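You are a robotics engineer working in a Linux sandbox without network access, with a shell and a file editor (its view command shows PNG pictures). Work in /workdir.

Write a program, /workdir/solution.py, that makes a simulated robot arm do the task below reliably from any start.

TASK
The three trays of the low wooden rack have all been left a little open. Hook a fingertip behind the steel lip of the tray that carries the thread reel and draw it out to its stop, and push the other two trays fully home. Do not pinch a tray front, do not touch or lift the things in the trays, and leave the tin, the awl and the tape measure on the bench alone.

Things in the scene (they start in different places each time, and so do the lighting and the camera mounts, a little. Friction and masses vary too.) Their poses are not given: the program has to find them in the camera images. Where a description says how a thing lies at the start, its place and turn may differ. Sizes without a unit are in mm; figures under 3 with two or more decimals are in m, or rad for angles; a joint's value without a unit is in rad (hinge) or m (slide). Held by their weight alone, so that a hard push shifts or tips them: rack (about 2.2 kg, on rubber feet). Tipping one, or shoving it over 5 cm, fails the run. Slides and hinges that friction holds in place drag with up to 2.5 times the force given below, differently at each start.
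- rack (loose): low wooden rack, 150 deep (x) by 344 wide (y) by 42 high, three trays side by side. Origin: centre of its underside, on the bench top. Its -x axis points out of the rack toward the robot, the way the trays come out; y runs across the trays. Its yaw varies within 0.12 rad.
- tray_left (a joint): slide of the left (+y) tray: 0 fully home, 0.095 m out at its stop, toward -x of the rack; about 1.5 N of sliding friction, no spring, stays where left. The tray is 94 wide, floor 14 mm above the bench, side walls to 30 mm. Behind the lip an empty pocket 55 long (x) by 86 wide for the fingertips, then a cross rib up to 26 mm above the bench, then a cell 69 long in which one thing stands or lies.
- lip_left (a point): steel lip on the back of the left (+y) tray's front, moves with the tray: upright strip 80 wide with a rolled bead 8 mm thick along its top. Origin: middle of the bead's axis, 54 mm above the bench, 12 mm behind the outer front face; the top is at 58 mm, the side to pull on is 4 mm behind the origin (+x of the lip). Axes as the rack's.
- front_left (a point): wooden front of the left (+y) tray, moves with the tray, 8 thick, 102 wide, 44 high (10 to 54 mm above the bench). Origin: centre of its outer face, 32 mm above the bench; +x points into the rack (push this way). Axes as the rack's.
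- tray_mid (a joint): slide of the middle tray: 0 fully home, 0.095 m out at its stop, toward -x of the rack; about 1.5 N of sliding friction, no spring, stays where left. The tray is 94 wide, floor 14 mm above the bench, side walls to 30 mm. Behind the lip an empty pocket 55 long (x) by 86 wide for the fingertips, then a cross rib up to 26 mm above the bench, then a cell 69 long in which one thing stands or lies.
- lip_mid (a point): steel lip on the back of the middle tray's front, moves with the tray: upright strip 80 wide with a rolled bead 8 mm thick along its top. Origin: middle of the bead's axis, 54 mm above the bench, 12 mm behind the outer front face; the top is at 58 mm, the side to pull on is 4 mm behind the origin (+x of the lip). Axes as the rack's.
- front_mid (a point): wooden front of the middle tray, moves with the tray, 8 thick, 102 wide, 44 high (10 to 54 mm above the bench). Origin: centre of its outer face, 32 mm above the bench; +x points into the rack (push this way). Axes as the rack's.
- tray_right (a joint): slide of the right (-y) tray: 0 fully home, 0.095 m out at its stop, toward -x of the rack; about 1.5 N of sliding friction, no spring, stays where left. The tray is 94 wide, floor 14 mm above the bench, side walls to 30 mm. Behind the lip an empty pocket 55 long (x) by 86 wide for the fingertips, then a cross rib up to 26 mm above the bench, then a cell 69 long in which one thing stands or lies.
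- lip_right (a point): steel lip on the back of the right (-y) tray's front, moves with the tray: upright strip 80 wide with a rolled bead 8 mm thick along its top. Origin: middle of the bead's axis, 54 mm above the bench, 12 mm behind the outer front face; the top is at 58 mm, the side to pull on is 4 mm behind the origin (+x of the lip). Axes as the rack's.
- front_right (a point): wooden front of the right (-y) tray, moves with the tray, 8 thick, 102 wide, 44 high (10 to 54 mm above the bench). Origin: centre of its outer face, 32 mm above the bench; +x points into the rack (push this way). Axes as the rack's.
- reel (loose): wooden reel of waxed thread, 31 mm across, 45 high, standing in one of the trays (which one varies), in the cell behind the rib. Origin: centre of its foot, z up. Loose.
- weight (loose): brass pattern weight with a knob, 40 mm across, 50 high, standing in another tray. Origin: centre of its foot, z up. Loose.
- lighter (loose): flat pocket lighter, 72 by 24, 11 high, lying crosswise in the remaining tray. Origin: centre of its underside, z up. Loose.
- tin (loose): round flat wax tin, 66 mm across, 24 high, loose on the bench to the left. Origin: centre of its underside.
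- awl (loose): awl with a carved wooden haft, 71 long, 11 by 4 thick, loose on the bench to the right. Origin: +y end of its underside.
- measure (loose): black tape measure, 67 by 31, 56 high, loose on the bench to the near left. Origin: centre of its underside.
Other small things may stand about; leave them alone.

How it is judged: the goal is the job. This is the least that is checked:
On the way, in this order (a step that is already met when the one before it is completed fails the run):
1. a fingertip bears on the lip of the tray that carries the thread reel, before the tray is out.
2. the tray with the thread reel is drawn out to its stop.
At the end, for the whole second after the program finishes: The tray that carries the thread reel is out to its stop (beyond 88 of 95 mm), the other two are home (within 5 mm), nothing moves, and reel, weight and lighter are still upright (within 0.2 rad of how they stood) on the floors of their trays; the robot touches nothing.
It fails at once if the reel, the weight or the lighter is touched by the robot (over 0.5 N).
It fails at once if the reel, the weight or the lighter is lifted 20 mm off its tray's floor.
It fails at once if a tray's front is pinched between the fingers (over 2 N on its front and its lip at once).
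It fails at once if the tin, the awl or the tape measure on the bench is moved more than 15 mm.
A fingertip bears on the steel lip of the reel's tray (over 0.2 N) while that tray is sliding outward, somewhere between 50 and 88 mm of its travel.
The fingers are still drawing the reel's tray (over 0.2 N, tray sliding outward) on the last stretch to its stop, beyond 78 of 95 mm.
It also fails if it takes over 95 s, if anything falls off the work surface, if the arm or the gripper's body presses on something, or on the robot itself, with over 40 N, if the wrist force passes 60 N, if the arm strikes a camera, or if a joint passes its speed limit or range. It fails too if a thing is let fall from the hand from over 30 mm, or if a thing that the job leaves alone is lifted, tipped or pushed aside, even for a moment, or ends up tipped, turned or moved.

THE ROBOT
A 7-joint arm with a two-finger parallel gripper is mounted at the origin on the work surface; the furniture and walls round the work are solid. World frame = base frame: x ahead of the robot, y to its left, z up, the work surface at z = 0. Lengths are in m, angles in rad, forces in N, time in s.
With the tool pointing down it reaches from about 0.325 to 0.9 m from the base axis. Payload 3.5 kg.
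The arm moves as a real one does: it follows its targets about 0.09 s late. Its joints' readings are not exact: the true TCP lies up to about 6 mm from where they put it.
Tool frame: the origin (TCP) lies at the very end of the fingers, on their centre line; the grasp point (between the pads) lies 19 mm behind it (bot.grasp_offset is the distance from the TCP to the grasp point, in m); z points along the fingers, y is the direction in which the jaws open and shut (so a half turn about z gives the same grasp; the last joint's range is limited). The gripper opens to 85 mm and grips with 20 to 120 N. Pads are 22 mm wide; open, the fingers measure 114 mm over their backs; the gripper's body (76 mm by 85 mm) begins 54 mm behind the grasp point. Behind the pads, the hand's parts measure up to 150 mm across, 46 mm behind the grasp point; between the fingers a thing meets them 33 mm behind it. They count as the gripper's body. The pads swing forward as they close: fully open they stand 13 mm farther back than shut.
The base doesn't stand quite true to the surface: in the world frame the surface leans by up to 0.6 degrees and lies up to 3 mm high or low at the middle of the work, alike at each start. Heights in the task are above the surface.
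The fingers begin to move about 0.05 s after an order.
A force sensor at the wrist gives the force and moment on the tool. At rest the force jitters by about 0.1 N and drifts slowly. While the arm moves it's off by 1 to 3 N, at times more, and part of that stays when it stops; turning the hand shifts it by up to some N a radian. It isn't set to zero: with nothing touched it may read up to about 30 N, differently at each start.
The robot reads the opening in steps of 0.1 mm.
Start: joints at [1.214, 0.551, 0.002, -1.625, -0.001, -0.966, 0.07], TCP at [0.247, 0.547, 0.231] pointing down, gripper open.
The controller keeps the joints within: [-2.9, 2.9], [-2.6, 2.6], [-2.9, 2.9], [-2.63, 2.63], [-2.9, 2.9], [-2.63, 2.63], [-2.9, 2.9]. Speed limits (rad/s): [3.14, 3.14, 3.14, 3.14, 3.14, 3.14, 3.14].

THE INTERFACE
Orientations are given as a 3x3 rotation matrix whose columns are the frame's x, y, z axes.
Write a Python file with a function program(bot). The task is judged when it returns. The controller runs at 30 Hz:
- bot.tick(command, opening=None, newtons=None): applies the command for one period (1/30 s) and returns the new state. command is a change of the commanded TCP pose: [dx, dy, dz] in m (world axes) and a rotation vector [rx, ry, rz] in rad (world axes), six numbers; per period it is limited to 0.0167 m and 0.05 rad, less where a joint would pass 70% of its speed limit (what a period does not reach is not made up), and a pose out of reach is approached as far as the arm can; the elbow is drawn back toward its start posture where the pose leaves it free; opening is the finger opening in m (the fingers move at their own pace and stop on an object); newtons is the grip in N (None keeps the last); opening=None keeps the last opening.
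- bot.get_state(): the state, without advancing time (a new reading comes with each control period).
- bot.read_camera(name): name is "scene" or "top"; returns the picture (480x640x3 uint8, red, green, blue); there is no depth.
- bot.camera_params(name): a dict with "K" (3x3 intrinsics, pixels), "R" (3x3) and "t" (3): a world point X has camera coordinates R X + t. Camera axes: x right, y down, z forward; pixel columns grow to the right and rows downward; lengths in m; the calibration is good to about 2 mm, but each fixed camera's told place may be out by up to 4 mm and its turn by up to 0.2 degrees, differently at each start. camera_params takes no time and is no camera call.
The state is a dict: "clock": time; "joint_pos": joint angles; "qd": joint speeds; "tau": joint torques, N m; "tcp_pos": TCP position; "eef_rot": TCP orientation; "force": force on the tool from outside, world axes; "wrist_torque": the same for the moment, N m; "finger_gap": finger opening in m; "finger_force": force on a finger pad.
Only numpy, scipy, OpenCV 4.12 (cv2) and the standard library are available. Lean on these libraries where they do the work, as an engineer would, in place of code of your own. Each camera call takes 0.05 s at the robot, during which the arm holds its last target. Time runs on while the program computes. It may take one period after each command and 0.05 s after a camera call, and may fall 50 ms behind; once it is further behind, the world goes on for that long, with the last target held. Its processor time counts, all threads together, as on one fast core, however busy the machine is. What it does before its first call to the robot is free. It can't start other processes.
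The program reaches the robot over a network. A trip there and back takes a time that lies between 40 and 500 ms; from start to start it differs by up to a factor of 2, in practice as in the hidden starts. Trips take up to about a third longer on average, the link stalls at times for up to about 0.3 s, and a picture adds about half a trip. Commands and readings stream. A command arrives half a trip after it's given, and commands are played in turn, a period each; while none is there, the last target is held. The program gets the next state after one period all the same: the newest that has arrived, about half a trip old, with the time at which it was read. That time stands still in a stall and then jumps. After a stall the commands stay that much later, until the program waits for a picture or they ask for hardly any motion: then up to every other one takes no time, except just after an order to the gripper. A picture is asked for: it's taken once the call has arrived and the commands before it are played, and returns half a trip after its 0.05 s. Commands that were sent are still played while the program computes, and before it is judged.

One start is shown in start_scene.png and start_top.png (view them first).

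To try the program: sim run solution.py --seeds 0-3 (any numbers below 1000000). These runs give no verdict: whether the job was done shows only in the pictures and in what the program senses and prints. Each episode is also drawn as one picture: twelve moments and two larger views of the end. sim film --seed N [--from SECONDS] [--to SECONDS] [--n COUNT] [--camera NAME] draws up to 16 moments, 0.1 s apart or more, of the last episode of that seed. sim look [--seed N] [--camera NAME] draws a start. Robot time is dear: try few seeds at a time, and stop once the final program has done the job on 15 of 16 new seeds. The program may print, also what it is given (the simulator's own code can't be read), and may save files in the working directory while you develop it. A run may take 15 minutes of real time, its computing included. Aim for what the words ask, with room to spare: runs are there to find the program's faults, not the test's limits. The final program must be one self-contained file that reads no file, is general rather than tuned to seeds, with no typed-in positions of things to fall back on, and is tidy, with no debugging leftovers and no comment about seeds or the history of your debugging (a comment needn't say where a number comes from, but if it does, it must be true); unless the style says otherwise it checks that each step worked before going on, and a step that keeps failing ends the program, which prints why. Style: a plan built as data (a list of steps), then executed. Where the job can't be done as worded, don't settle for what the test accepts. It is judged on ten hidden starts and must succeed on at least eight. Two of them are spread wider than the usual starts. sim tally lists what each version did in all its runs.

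View /workdir/start_scene.png

View /workdir/start_top.png

```bash
cd /workdir; ls -la; sim --help; sim run --help; sim look --help; sim film --help; nproc; python3 -V
```

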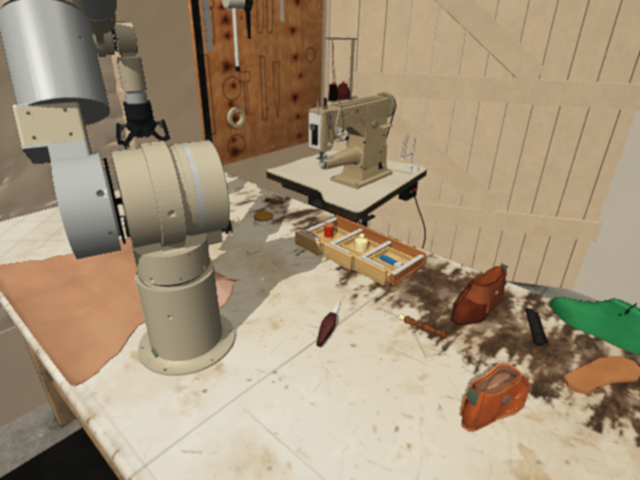

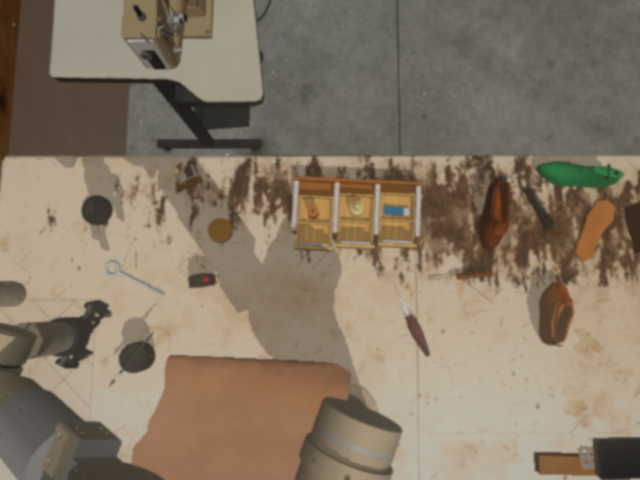

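```text
total 716
drwxr-xr-x  3 agent agent   4096 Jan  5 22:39 .
drwxr-xr-x 23 root  root    4096 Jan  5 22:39 ..
drwxr-xr-x  2 agent agent   4096 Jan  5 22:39 pics
-rw-r--r--  1 agent agent 397726 Jan  1  1970 start_scene.png
-rw-r--r--  1 agent agent 315517 Jan  1  1970 start_top.png
usage: sim [-h] {run,look,film,tally} ...

positional arguments:
  {run,look,film,tally}

options:
  -h, --help            show this help message and exit
usage: sim run [-h] [--seeds SEEDS] [--film] program

positional arguments:
  program

options:
  -h, --help     show this help message and exit
  --seeds SEEDS
  --film
usage: sim look [-h] [--seed SEED] [--camera CAMERA]

options:
  -h, --help       show this help message and exit
  --seed SEED
  --camera CAMERA
usage: sim film [-h] [--seed SEED] [--from START] [--to STOP] [--n N]
                [--camera CAMERA]

options:
  -h, --help       show this help message and exit
  --seed SEED
  --from START
  --to STOP
  --n N
  --camera CAMERA
4
Python 3.13.15
```

```bash
cd /workdir; ls -la pics; time sim look --seed 1; sim look --seed 2 --camera top; ls -la pics; sim tally; python3 -c "
import cv2
a=cv2.imread('start_top.png')[150:280,270:450];b=cv2.imread('start_scene.png')[190:320,270:450]
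import numpy as np
cv2.imwrite('z.png',np.vstack([cv2.resize(x,None,fx=6,fy=6,interpolation=cv2.INTER_CUBIC) for x in (a,b)]))"
```

View /workdir/z.png

```text
total 8
drwxr-xr-x 2 agent agent 4096 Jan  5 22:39 .
drwxr-xr-x 3 agent agent 4096 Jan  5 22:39 ..
picture: /workdir/pics/look_1.png
picture: /workdir/pics/look_2.png
total 724
drwxr-xr-x 2 agent agent   4096 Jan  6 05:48 .
drwxr-xr-x 3 agent agent   4096 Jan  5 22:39 ..
-rw-r--r-- 1 agent agent 393030 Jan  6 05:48 look_1.png
-rw-r--r-- 1 agent agent 338686 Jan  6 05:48 look_2.png
no runs yet

real	0m6.508s
user	0m0.032s
sys	0m0.011s
```

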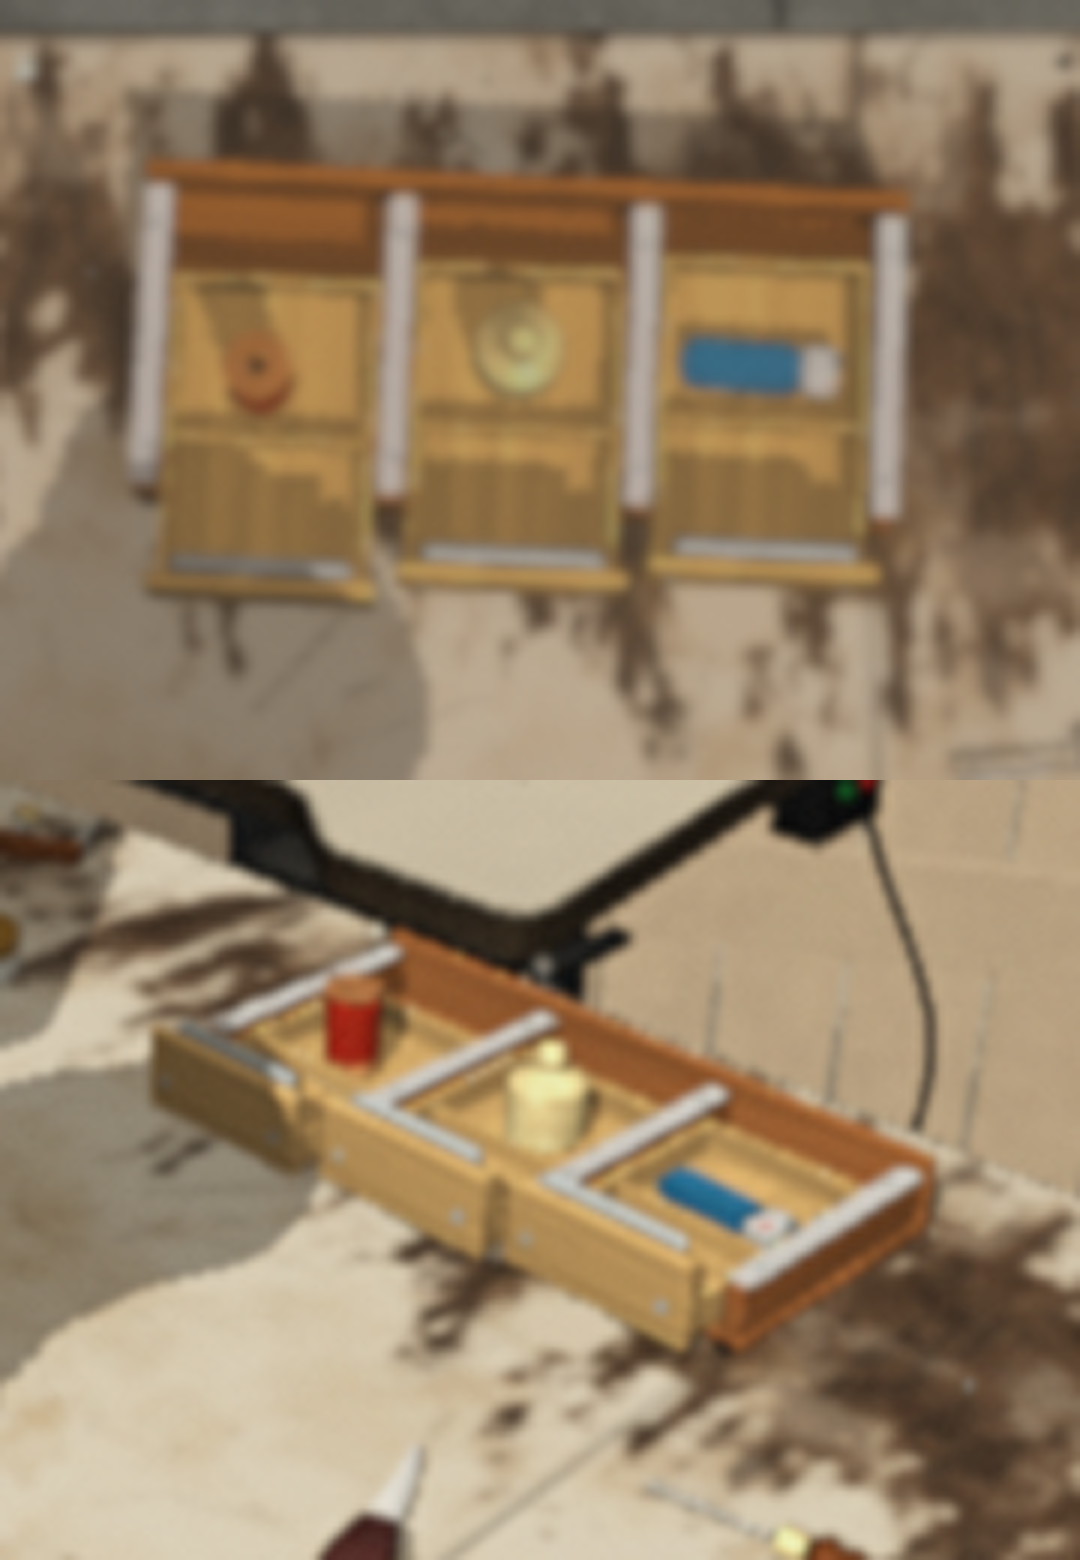

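```bash
cd /workdir; mkdir -p data; cat > cap.py <<'E'
import numpy as np, pickle, time
def program(bot):
    d={}
    for c in ("top","scene"):
        d[c]=[bot.read_camera(c) for _ in range(2)]; d[c+"_p"]=bot.camera_params(c)
    s=bot.get_state(); d["s"]=s
    np.set_printoptions(precision=4,suppress=True)
    print(s, bot.grasp_offset)
    for c in ("top","scene"):
        p=d[c+"_p"]; print(c,p, -np.array(p["R"]).T@p["t"])
    pickle.dump(d,open("data/cap_%d.pkl"%(int(d["top"][0].astype(np.int64).sum())),"wb"))
E
time sim run cap.py --seeds 0-5; ls data pics
```

```bash
cd /workdir; mkdir -p looks; for s in $(seq 10 33); do for c in top scene; do sim look --seed $s --camera $c >/dev/null; cp pics/look_$s.png looks/${c}_$s.png; done; done; python3 -c "
import cv2,numpy as np
I=[cv2.imread(f'looks/top_{s}.png') for s in range(10,34)]
print(I[0].shape)
I=[i[120:360,160:520] for i in I]
cv2.imwrite('z.png',np.vstack([np.hstack(I[i:i+4]) for i in range(0,24,4)]))
I=[cv2.imread(f'looks/scene_{s}.png')[150:390,180:540] for s in range(10,34)]
cv2.imwrite('z2.png',np.vstack([np.hstack(I[i:i+4]) for i in range(0,24,4)]))"
```

View /workdir/z.png

View /workdir/z2.png

```text
seed 0: ran (4.55 s)
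  peaks (forces smoothed over 0.04 s; joint_speed as a share of its limit): {'wrist_N': 0.16, 'joint_speed': 0.0}
  printed:
    {'clock': 3.0, 'joint_pos': array([ 1.2139,  0.5514,  0.0034, -1.6245,  0.0001, -0.9656,  0.0703]), 'qd': array([ 0.0006,  0.0001,  0.001 ,  0.0015,  0.0004, -0.0004,  0.0002]), 'tau': array([ -0.1332, -70.4709,  -5.7638,  18.7557,  -1.2178,  -0.1213,
            -0.0047]), 'tcp_pos': array([0.2461, 0.5473, 0.2311]), 'eef_rot': array([[ 0.4115,  0.9114, -0.0017],
           [ 0.9114, -0.4115,  0.0008],
           [ 0.    , -0.0018, -1.    ]]), 'force': array([  6.2369,  11.7986, -20.1031]), 'wrist_torque': array([ 0.29  , -0.3531, -0.1124]), 'finger_force': 0.0, 'finger_gap': 0.08541} 0.0187
    top {'K': array([[513.5911,   0.    , 325.0492],
           [  0.    , 513.5911, 238.3351],
           [  0.    ,   0.    ,   1.    ]]), 'R': array([[ 0.0041, -1.    , -0.0059],
           [-0.9931, -0.0034, -0.1168],
           [ 0.1168,  0.0063, -0.9931]]), 't': array([0.0605, 0.4764, 1.3215])} [0.3186 0.0537 1.3684]
    scene {'K': array([[422.5762,   0.    , 321.4638],
           [  0.    , 422.5762, 232.4287],
           [  0.    ,   0.    ,   1.    ]]), 'R': array([[ 0.6717, -0.7401, -0.0325],
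           [-0.3564, -0.2844, -0.89  ],
           [ 0.6494,  0.6094, -0.4549]]), 't': array([-0.2751,  0.2231,  0.9063])} [-0.3243 -0.6925  0.6018]
seed 1: ran (3.27 s)
  peaks (forces smoothed over 0.04 s; joint_speed as a share of its limit): {'wrist_N': 0.16, 'joint_speed': 0.0}
  printed:
    {'clock': 1.775, 'joint_pos': array([ 1.2139,  0.5514,  0.0033, -1.6245,  0.    , -0.9655,  0.0704]), 'qd': array([-0.0006, -0.0005, -0.0005, -0.0001, -0.0004, -0.0007,  0.0003]), 'tau': array([ -0.1261, -70.4702,  -5.7664,  18.7577,  -1.2117,  -0.1132,
            -0.003 ]), 'tcp_pos': array([0.2462, 0.5473, 0.2311]), 'eef_rot': array([[ 0.4115,  0.9114, -0.0016],
           [ 0.9114, -0.4115,  0.0008],
           [ 0.    , -0.0018, -1.    ]]), 'force': array([  1.6444, -11.0622,  -5.0557]), 'wrist_torque': array([-0.1238,  0.0418, -0.142 ]), 'finger_force': 0.0, 'finger_gap': 0.08541} 0.0187
    top {'K': array([[513.5911,   0.    , 325.0492],
           [  0.    , 513.5911, 238.3351],
           [  0.    ,   0.    ,   1.    ]]), 'R': array([[-0.0193, -0.9998, -0.0018],
           [-0.9956,  0.0194, -0.0921],
           [ 0.0921, -0.    , -0.9957]]), 't': array([0.0509, 0.4444, 1.3301])} [0.3209 0.0423 1.3654]
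    scene {'K': array([[422.5762,   0.    , 321.4638],
           [  0.    , 422.5762, 232.4287],
           [  0.    ,   0.    ,   1.    ]]), 'R': array([[ 0.6764, -0.7365, -0.0076],
           [-0.3385, -0.3017, -0.8913],
           [ 0.6541,  0.6054, -0.4534]]), 't': array([-0.2833,  0.2325,  0.8856])} [-0.309  -0.6747  0.6066]
seed 2: ran (3.2 s)
  peaks (forces smoothed over 0.04 s; joint_speed as a share of its limit): {'wrist_N': 0.16, 'joint_speed': 0.0}
  printed:
    {'clock': 1.7667, 'joint_pos': array([ 1.2139,  0.5514,  0.0034, -1.6245,  0.0001, -0.9655,  0.0703]), 'qd': array([ 0.0003,  0.0008,  0.0001,  0.0005,  0.0006, -0.0003, -0.001 ]), 'tau': array([ -0.1336, -70.4627,  -5.7619,  18.7547,  -1.2249,  -0.1212,
             0.0035]), 'tcp_pos': array([0.2462, 0.5473, 0.2311]), 'eef_rot': array([[ 0.4115,  0.9114, -0.0017],
           [ 0.9114, -0.4115,  0.0008],
           [ 0.    , -0.0018, -1.    ]]), 'force': array([ -0.4298,  -4.3445, -16.9884]), 'wrist_torque': array([ 0.1717,  0.235 , -0.0571]), 'finger_force': 0.0, 'finger_gap': 0.08541} 0.0187
    top {'K': array([[513.5911,   0.    , 325.0492],
           [  0.    , 513.5911, 238.3351],
           [  0.    ,   0.    ,   1.    ]]), 'R': array([[-0.029 , -0.9995, -0.0135],
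           [-0.9932,  0.0303, -0.112 ],
           [ 0.1124,  0.0102, -0.9936]]), 't': array([0.0632, 0.4581, 1.3484])} [0.3053 0.0355 1.392 ]
    scene {'K': array([[422.5762,   0.    , 321.4638],
           [  0.    , 422.5762, 232.4287],
           [  0.    ,   0.    ,   1.    ]]), 'R': array([[ 0.6793, -0.7338, -0.0005],
           [-0.3382, -0.3125, -0.8877],
           [ 0.6512,  0.6032, -0.4605]]), 't': array([-0.2863,  0.2155,  0.9147])} [-0.3283 -0.6945  0.6124]
seed 3: ran (4.02 s)
  peaks (forces smoothed over 0.04 s; joint_speed as a share of its limit): {'wrist_N': 0.16, 'joint_speed': 0.0}
  printed:
    {'clock': 2.5167, 'joint_pos': array([ 1.2139,  0.5514,  0.0034, -1.6245,  0.0001, -0.9655,  0.0703]), 'qd': array([-0.0001,  0.0002, -0.0001, -0.    , -0.0004, -0.0003, -0.0008]), 'tau': array([ -0.1367, -70.4694,  -5.7658,  18.7603,  -1.2229,  -0.1185,
            -0.0032]), 'tcp_pos': array([0.2461, 0.5473, 0.2311]), 'eef_rot': array([[ 0.4114,  0.9114, -0.0017],
           [ 0.9114, -0.4114,  0.0007],
           [-0.    , -0.0019, -1.    ]]), 'force': array([ 5.4531, -0.2974,  0.2317]), 'wrist_torque': array([ 0.0005, -0.0585, -0.0426]), 'finger_force': 0.0, 'finger_gap': 0.08541} 0.0187
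    top {'K': array([[513.5911,   0.    , 325.0492],
           [  0.    , 513.5911, 238.3351],
           [  0.    ,   0.    ,   1.    ]]), 'R': array([[-0.0125, -0.9998, -0.0129],
           [-0.9949,  0.0137, -0.0996],
           [ 0.0997,  0.0116, -0.9949]]), 't': array([0.0569, 0.4568, 1.348 ])} [0.3208 0.035  1.3874]
    scene {'K': array([[422.5762,   0.    , 321.4638],
           [  0.    , 422.5762, 232.4287],
           [  0.    ,   0.    ,   1.    ]]), 'R': array([[ 0.6984, -0.7155,  0.0192],
           [-0.3126, -0.3291, -0.891 ],
           [ 0.6438,  0.6163, -0.4535]]), 't': array([-0.2776,  0.2247,  0.9064])} [-0.3194 -0.6833  0.6166]
seed 4: ran (4.56 s)
  peaks (forces smoothed over 0.04 s; joint_speed as a share of its limit): {'wrist_N': 0.16, 'joint_speed': 0.0}
  printed:
    {'clock': 3.0083, 'joint_pos': array([ 1.2139,  0.5514,  0.0034, -1.6245,  0.0001, -0.9655,  0.0703]), 'qd': array([ 0.0005, -0.0007, -0.0006,  0.0008,  0.0009, -0.0008, -0.0004]), 'tau': array([ -0.1337, -70.4688,  -5.7611,  18.7597,  -1.2202,  -0.1126,
            -0.0003]), 'tcp_pos': array([0.2462, 0.5473, 0.2311]), 'eef_rot': array([[ 0.4115,  0.9114, -0.0017],
           [ 0.9114, -0.4115,  0.0008],
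           [ 0.    , -0.0019, -1.    ]]), 'force': array([-13.8224,  -0.7903,  -4.1822]), 'wrist_torque': array([ 0.0175,  0.4335, -0.1534]), 'finger_force': 0.0, 'finger_gap': 0.08541} 0.0187
    top {'K': array([[513.5911,   0.    , 325.0492],
           [  0.    , 513.5911, 238.3351],
           [  0.    ,   0.    ,   1.    ]]), 'R': array([[-0.0315, -0.9995, -0.0027],
           [-0.9924,  0.0316, -0.1187],
           [ 0.1187, -0.0011, -0.9929]]), 't': array([0.0546, 0.4806, 1.315 ])} [0.3226 0.0408 1.3629]
    scene {'K': array([[422.5762,   0.    , 321.4638],
           [  0.    , 422.5762, 232.4287],
           [  0.    ,   0.    ,   1.    ]]), 'R': array([[ 0.6748, -0.738 , -0.0002],
           [-0.3521, -0.3217, -0.879 ],
           [ 0.6487,  0.5931, -0.4769]]), 't': array([-0.2848,  0.2244,  0.9002])} [-0.3128 -0.6719  0.6265]
seed 5: ran (3.83 s)
  peaks (forces smoothed over 0.04 s; joint_speed as a share of its limit): {'wrist_N': 0.16, 'joint_speed': 0.0}
  printed:
    {'clock': 2.2667, 'joint_pos': array([ 1.2139,  0.5514,  0.0034, -1.6246,  0.    , -0.9655,  0.0703]), 'qd': array([ 0.0005,  0.0005,  0.0002, -0.0001,  0.0008, -0.0005, -0.0001]), 'tau': array([ -0.1314, -70.4645,  -5.7603,  18.753 ,  -1.2259,  -0.1173,
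            -0.0018]), 'tcp_pos': array([0.2462, 0.5473, 0.2311]), 'eef_rot': array([[ 0.4114,  0.9114, -0.0016],
           [ 0.9114, -0.4114,  0.0007],
           [ 0.    , -0.0018, -1.    ]]), 'force': array([  2.5636, -14.2563,  -2.8813]), 'wrist_torque': array([-0.8515, -0.2774,  0.5935]), 'finger_force': 0.0, 'finger_gap': 0.08541} 0.0187
    top {'K': array([[513.5911,   0.    , 325.0492],
           [  0.    , 513.5911, 238.3351],
           [  0.    ,   0.    ,   1.    ]]), 'R': array([[-0.0184, -0.9998, -0.0063],
           [-0.9921,  0.0191, -0.124 ],
           [ 0.1241,  0.004 , -0.9923]]), 't': array([0.0554, 0.4659, 1.3446])} [0.2964 0.0412 1.3923]
    scene {'K': array([[422.5762,   0.    , 321.4638],
           [  0.    , 422.5762, 232.4287],
           [  0.    ,   0.    ,   1.    ]]), 'R': array([[ 0.6651, -0.7466, -0.0171],
           [-0.3359, -0.2787, -0.8997],
           [ 0.6669,  0.6041, -0.4362]]), 't': array([-0.2753,  0.2509,  0.8782])} [-0.3183 -0.6661  0.6041]
6 run
data:
cap_112990994.pkl
cap_115736174.pkl
cap_117423274.pkl
cap_117796212.pkl
cap_119200853.pkl
cap_122054561.pkl

pics:
look_1.png
look_2.png

real	0m22.433s
user	0m0.034s
sys	0m0.008s
```

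```text
cp: cannot stat 'pics/look_10.png': No such file or directory
cp: cannot stat 'pics/look_10.png': No such file or directory
cp: cannot stat 'pics/look_11.png': No such file or directory
cp: cannot stat 'pics/look_11.png': No such file or directory
cp: cannot stat 'pics/look_12.png': No such file or directory
cp: cannot stat 'pics/look_12.png': No such file or directory
cp: cannot stat 'pics/look_13.png': No such file or directory
cp: cannot stat 'pics/look_13.png': No such file or directory
cp: cannot stat 'pics/look_14.png': No such file or directory
cp: cannot stat 'pics/look_14.png': No such file or directory
cp: cannot stat 'pics/look_15.png': No such file or directory
cp: cannot stat 'pics/look_15.png': No such file or directory
cp: cannot stat 'pics/look_16.png': No such file or directory
[ WARN:0@0.008] global loadsave.cpp:275 findDecoder imread_('looks/top_10.png'): can't open/read file: check file path/integrity
[ WARN:0@0.008] global loadsave.cpp:275 findDecoder imread_('looks/top_11.png'): can't open/read file: check file path/integrity
[ WARN:0@0.008] global loadsave.cpp:275 findDecoder imread_('looks/top_12.png'): can't open/read file: check file path/integrity
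[ WARN:0@0.008] global loadsave.cpp:275 findDecoder imread_('looks/top_13.png'): can't open/read file: check file path/integrity
[ WARN:0@0.008] global loadsave.cpp:275 findDecoder imread_('looks/top_14.png'): can't open/read file: check file path/integrity
[ WARN:0@0.008] global loadsave.cpp:275 findDecoder imread_('looks/top_15.png'): can't open/read file: check file path/integrity
[ WARN:0@0.008] global loadsave.cpp:275 findDecoder imread_('looks/top_16.png'): can't open/read file: check file path/integrity
Traceback (most recent call last):
  File "<string>", line 4, in <module>
    print(I[0].shape)
          ^^^^^^^^^^
AttributeError: 'NoneType' object has no attribute 'shape'
```

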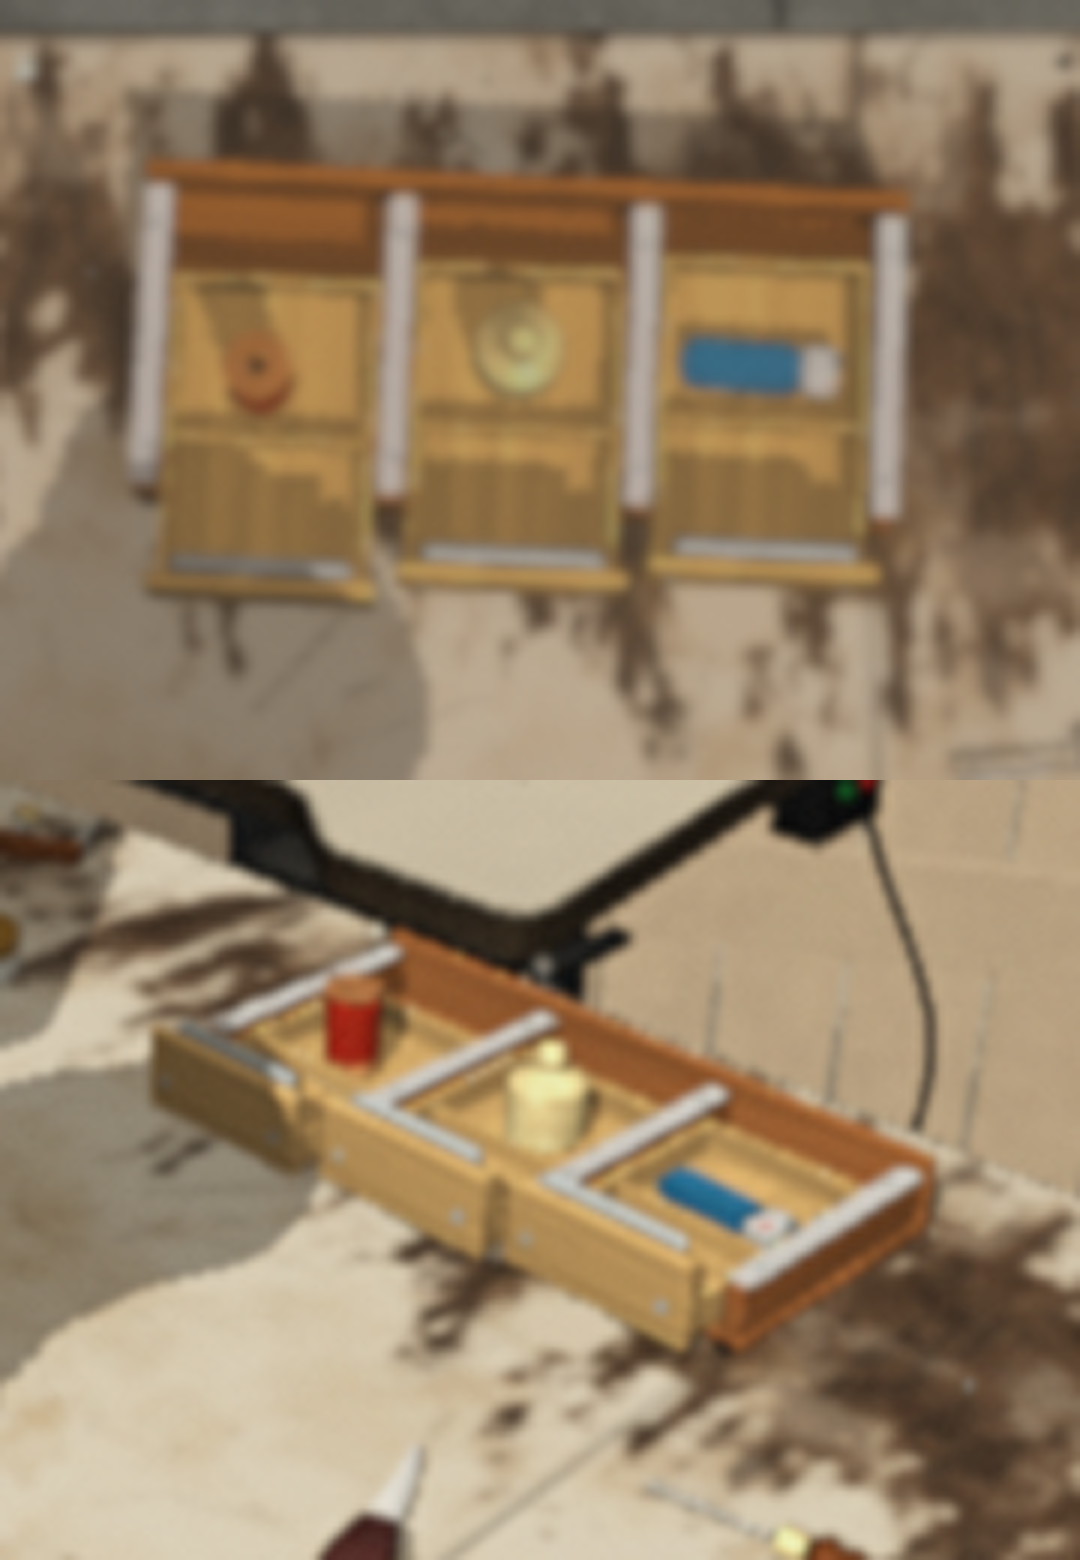

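```text
The path /workdir/z2.png does not exist. Please provide a valid path.
```

```bash
cd /workdir; ls pics | wc -l; rm -f looks/*; n=3; for s in $(seq 10 33); do for c in top scene; do cp pics/look_$n.png looks/${c}_$s.png; n=$((n+1)); done; done; python3 -c "
import cv2,numpy as np
I=[cv2.imread(f'looks/top_{s}.png') for s in range(10,34)]
print(I[0].shape)
I=[i[120:360,160:520] for i in I]
cv2.imwrite('z.png',np.vstack([np.hstack(I[i:i+4]) for i in range(0,24,4)]))
I=[cv2.imread(f'looks/scene_{s}.png')[150:390,180:540] for s in range(10,34)]
cv2.imwrite('z2.png',np.vstack([np.hstack(I[i:i+4]) for i in range(0,24,4)]))"
```

View /workdir/z.png

View /workdir/z2.png

```text
50
(480, 640, 3)
```

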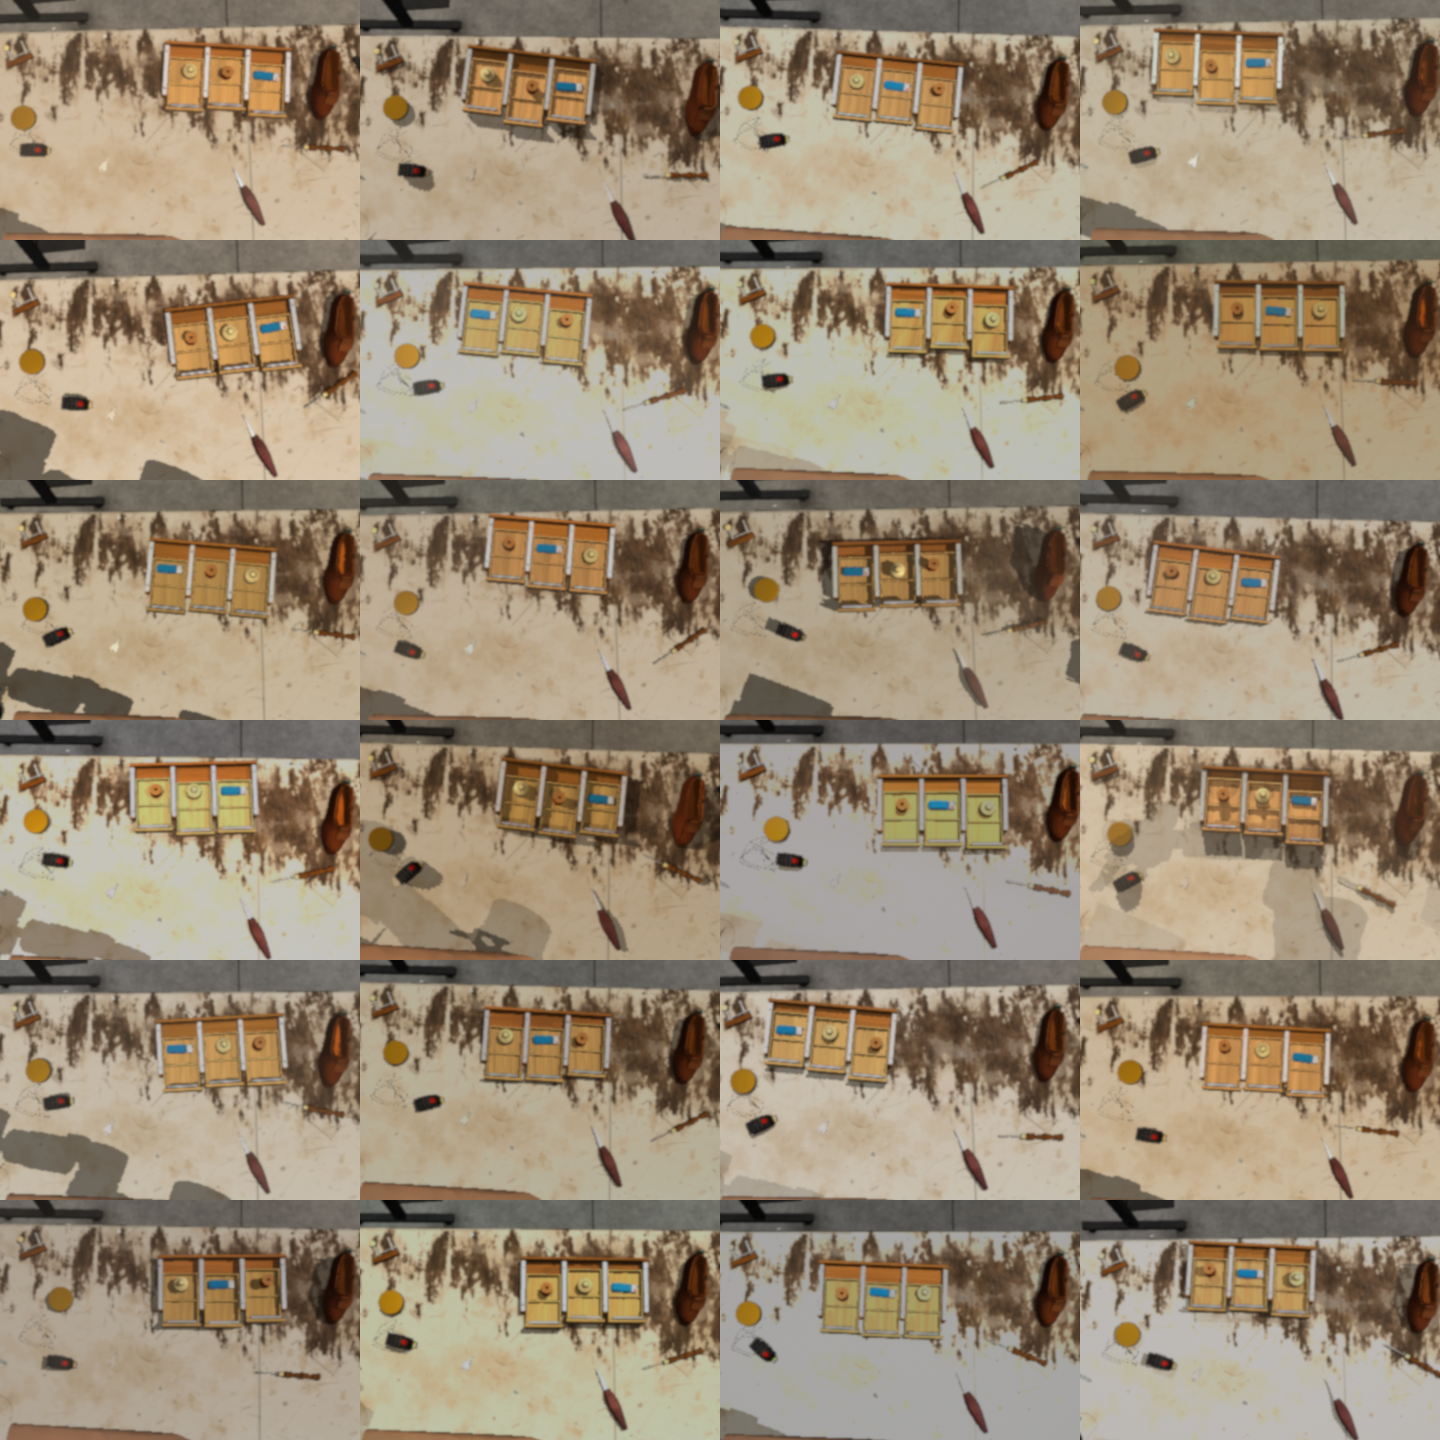

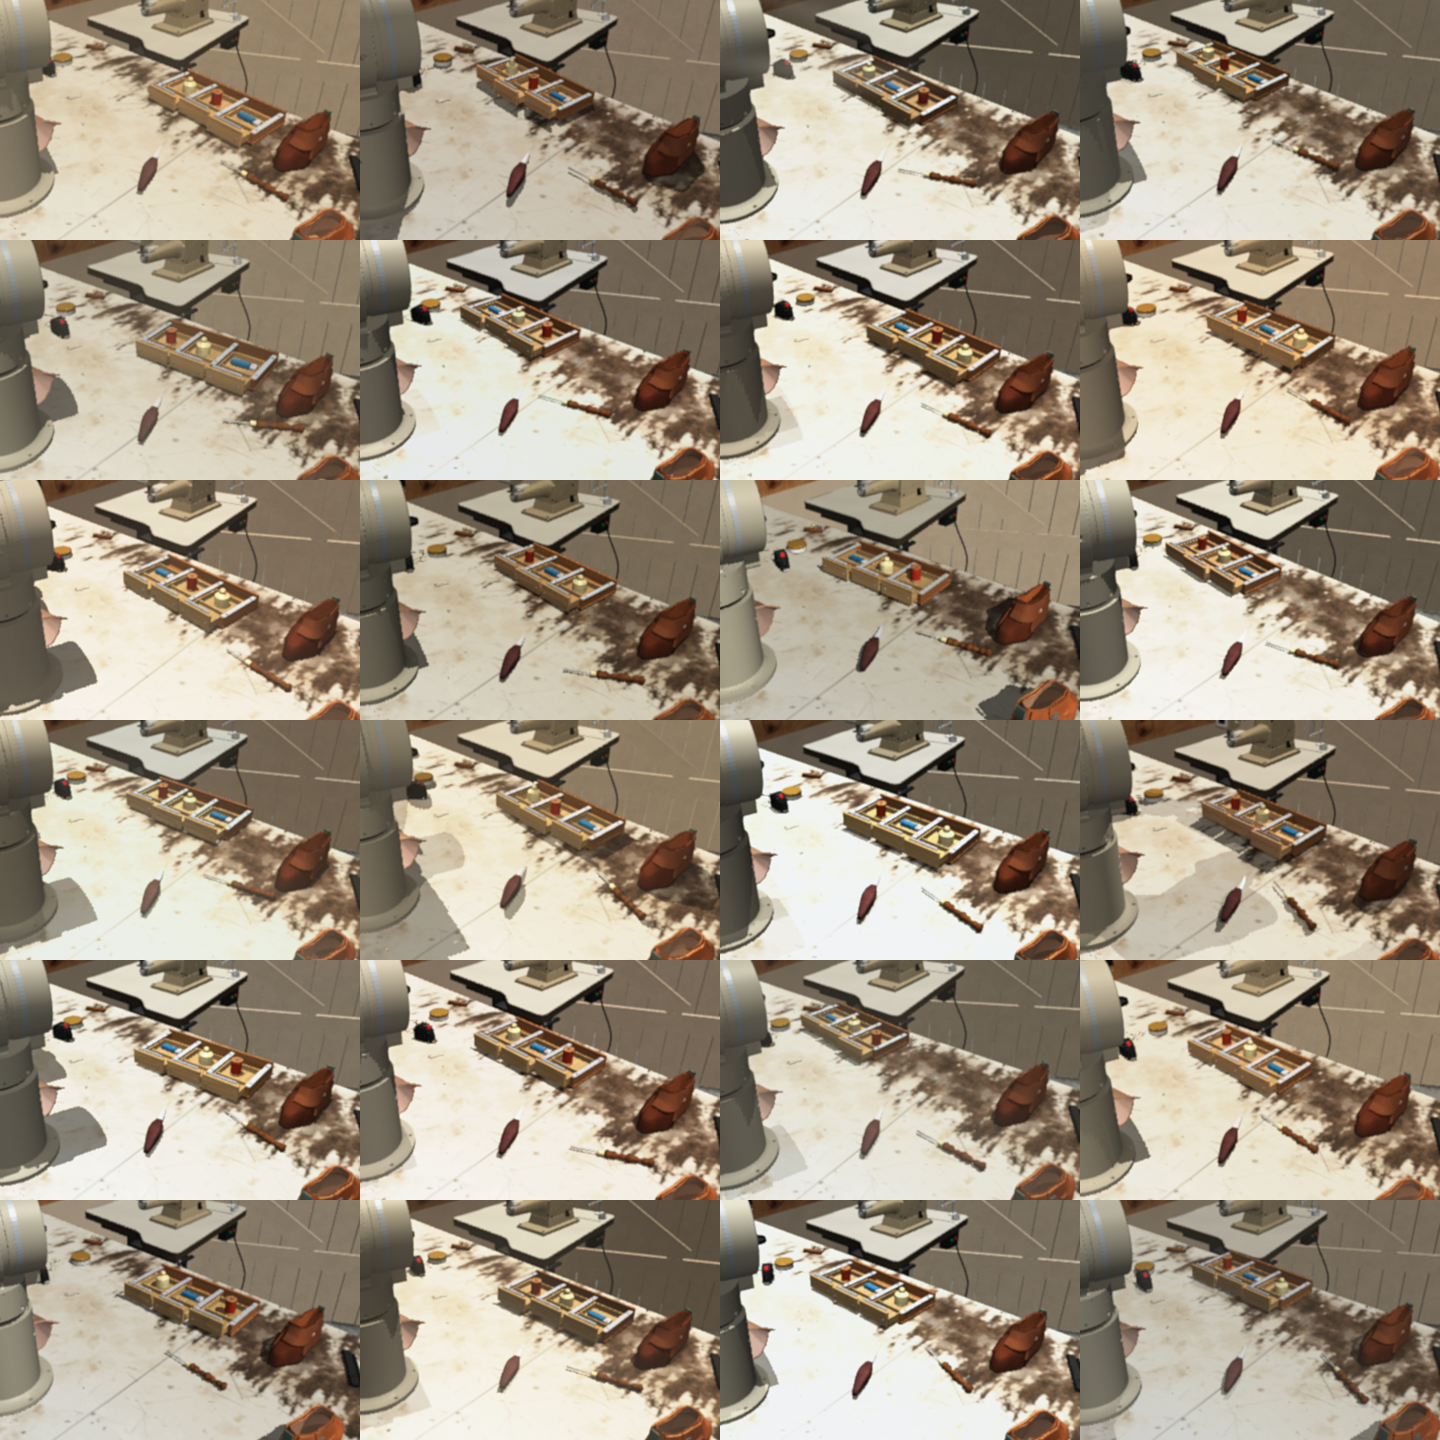

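```bash
cd /workdir; cat > rect.py <<'E'
import cv2,numpy as np,pickle,glob
def proj(p,X):
    c=X@np.array(p['R']).T+p['t']; u=c@np.array(p['K']).T
    return (u[...,:2]/u[...,2:]).astype(np.float32)
out=[]
for f in sorted(glob.glob('data/cap*')):
    d=pickle.load(open(f,'rb')); im=d['top'][0]
    print(f,d['s']['clock'],np.std(d['top'][0].astype(float)-d['top'][1]))
    xs=np.arange(0.70,0.40,-.001); ys=np.arange(.33,-.33,-.001)
    X=np.stack([*np.meshgrid(xs,ys,indexing='ij'),np.full((len(xs),len(ys)),.042)],-1)
    r=cv2.remap(im,proj(d['top_p'],X),None,cv2.INTER_CUBIC)
    g=r.astype(float); s=1-g[...,2]/g.max(-1)
    out.append(np.hstack([r[...,::-1],np.repeat((s*300).clip(0,255)[...,None],3,2).astype(np.uint8)]))
cv2.imwrite('z.png',np.vstack(out))
E
python3 rect.py
```

View /workdir/z.png

```text
data/cap_112990994.pkl 1.775 0.6651697417264364
data/cap_115736174.pkl 2.2667 0.6979788250135344
data/cap_117423274.pkl 1.7667 0.689085911021269
data/cap_117796212.pkl 2.5167 0.6711809961850687
data/cap_119200853.pkl 3.0 0.67540316707581
data/cap_122054561.pkl 3.0083 0.660485662468798
```

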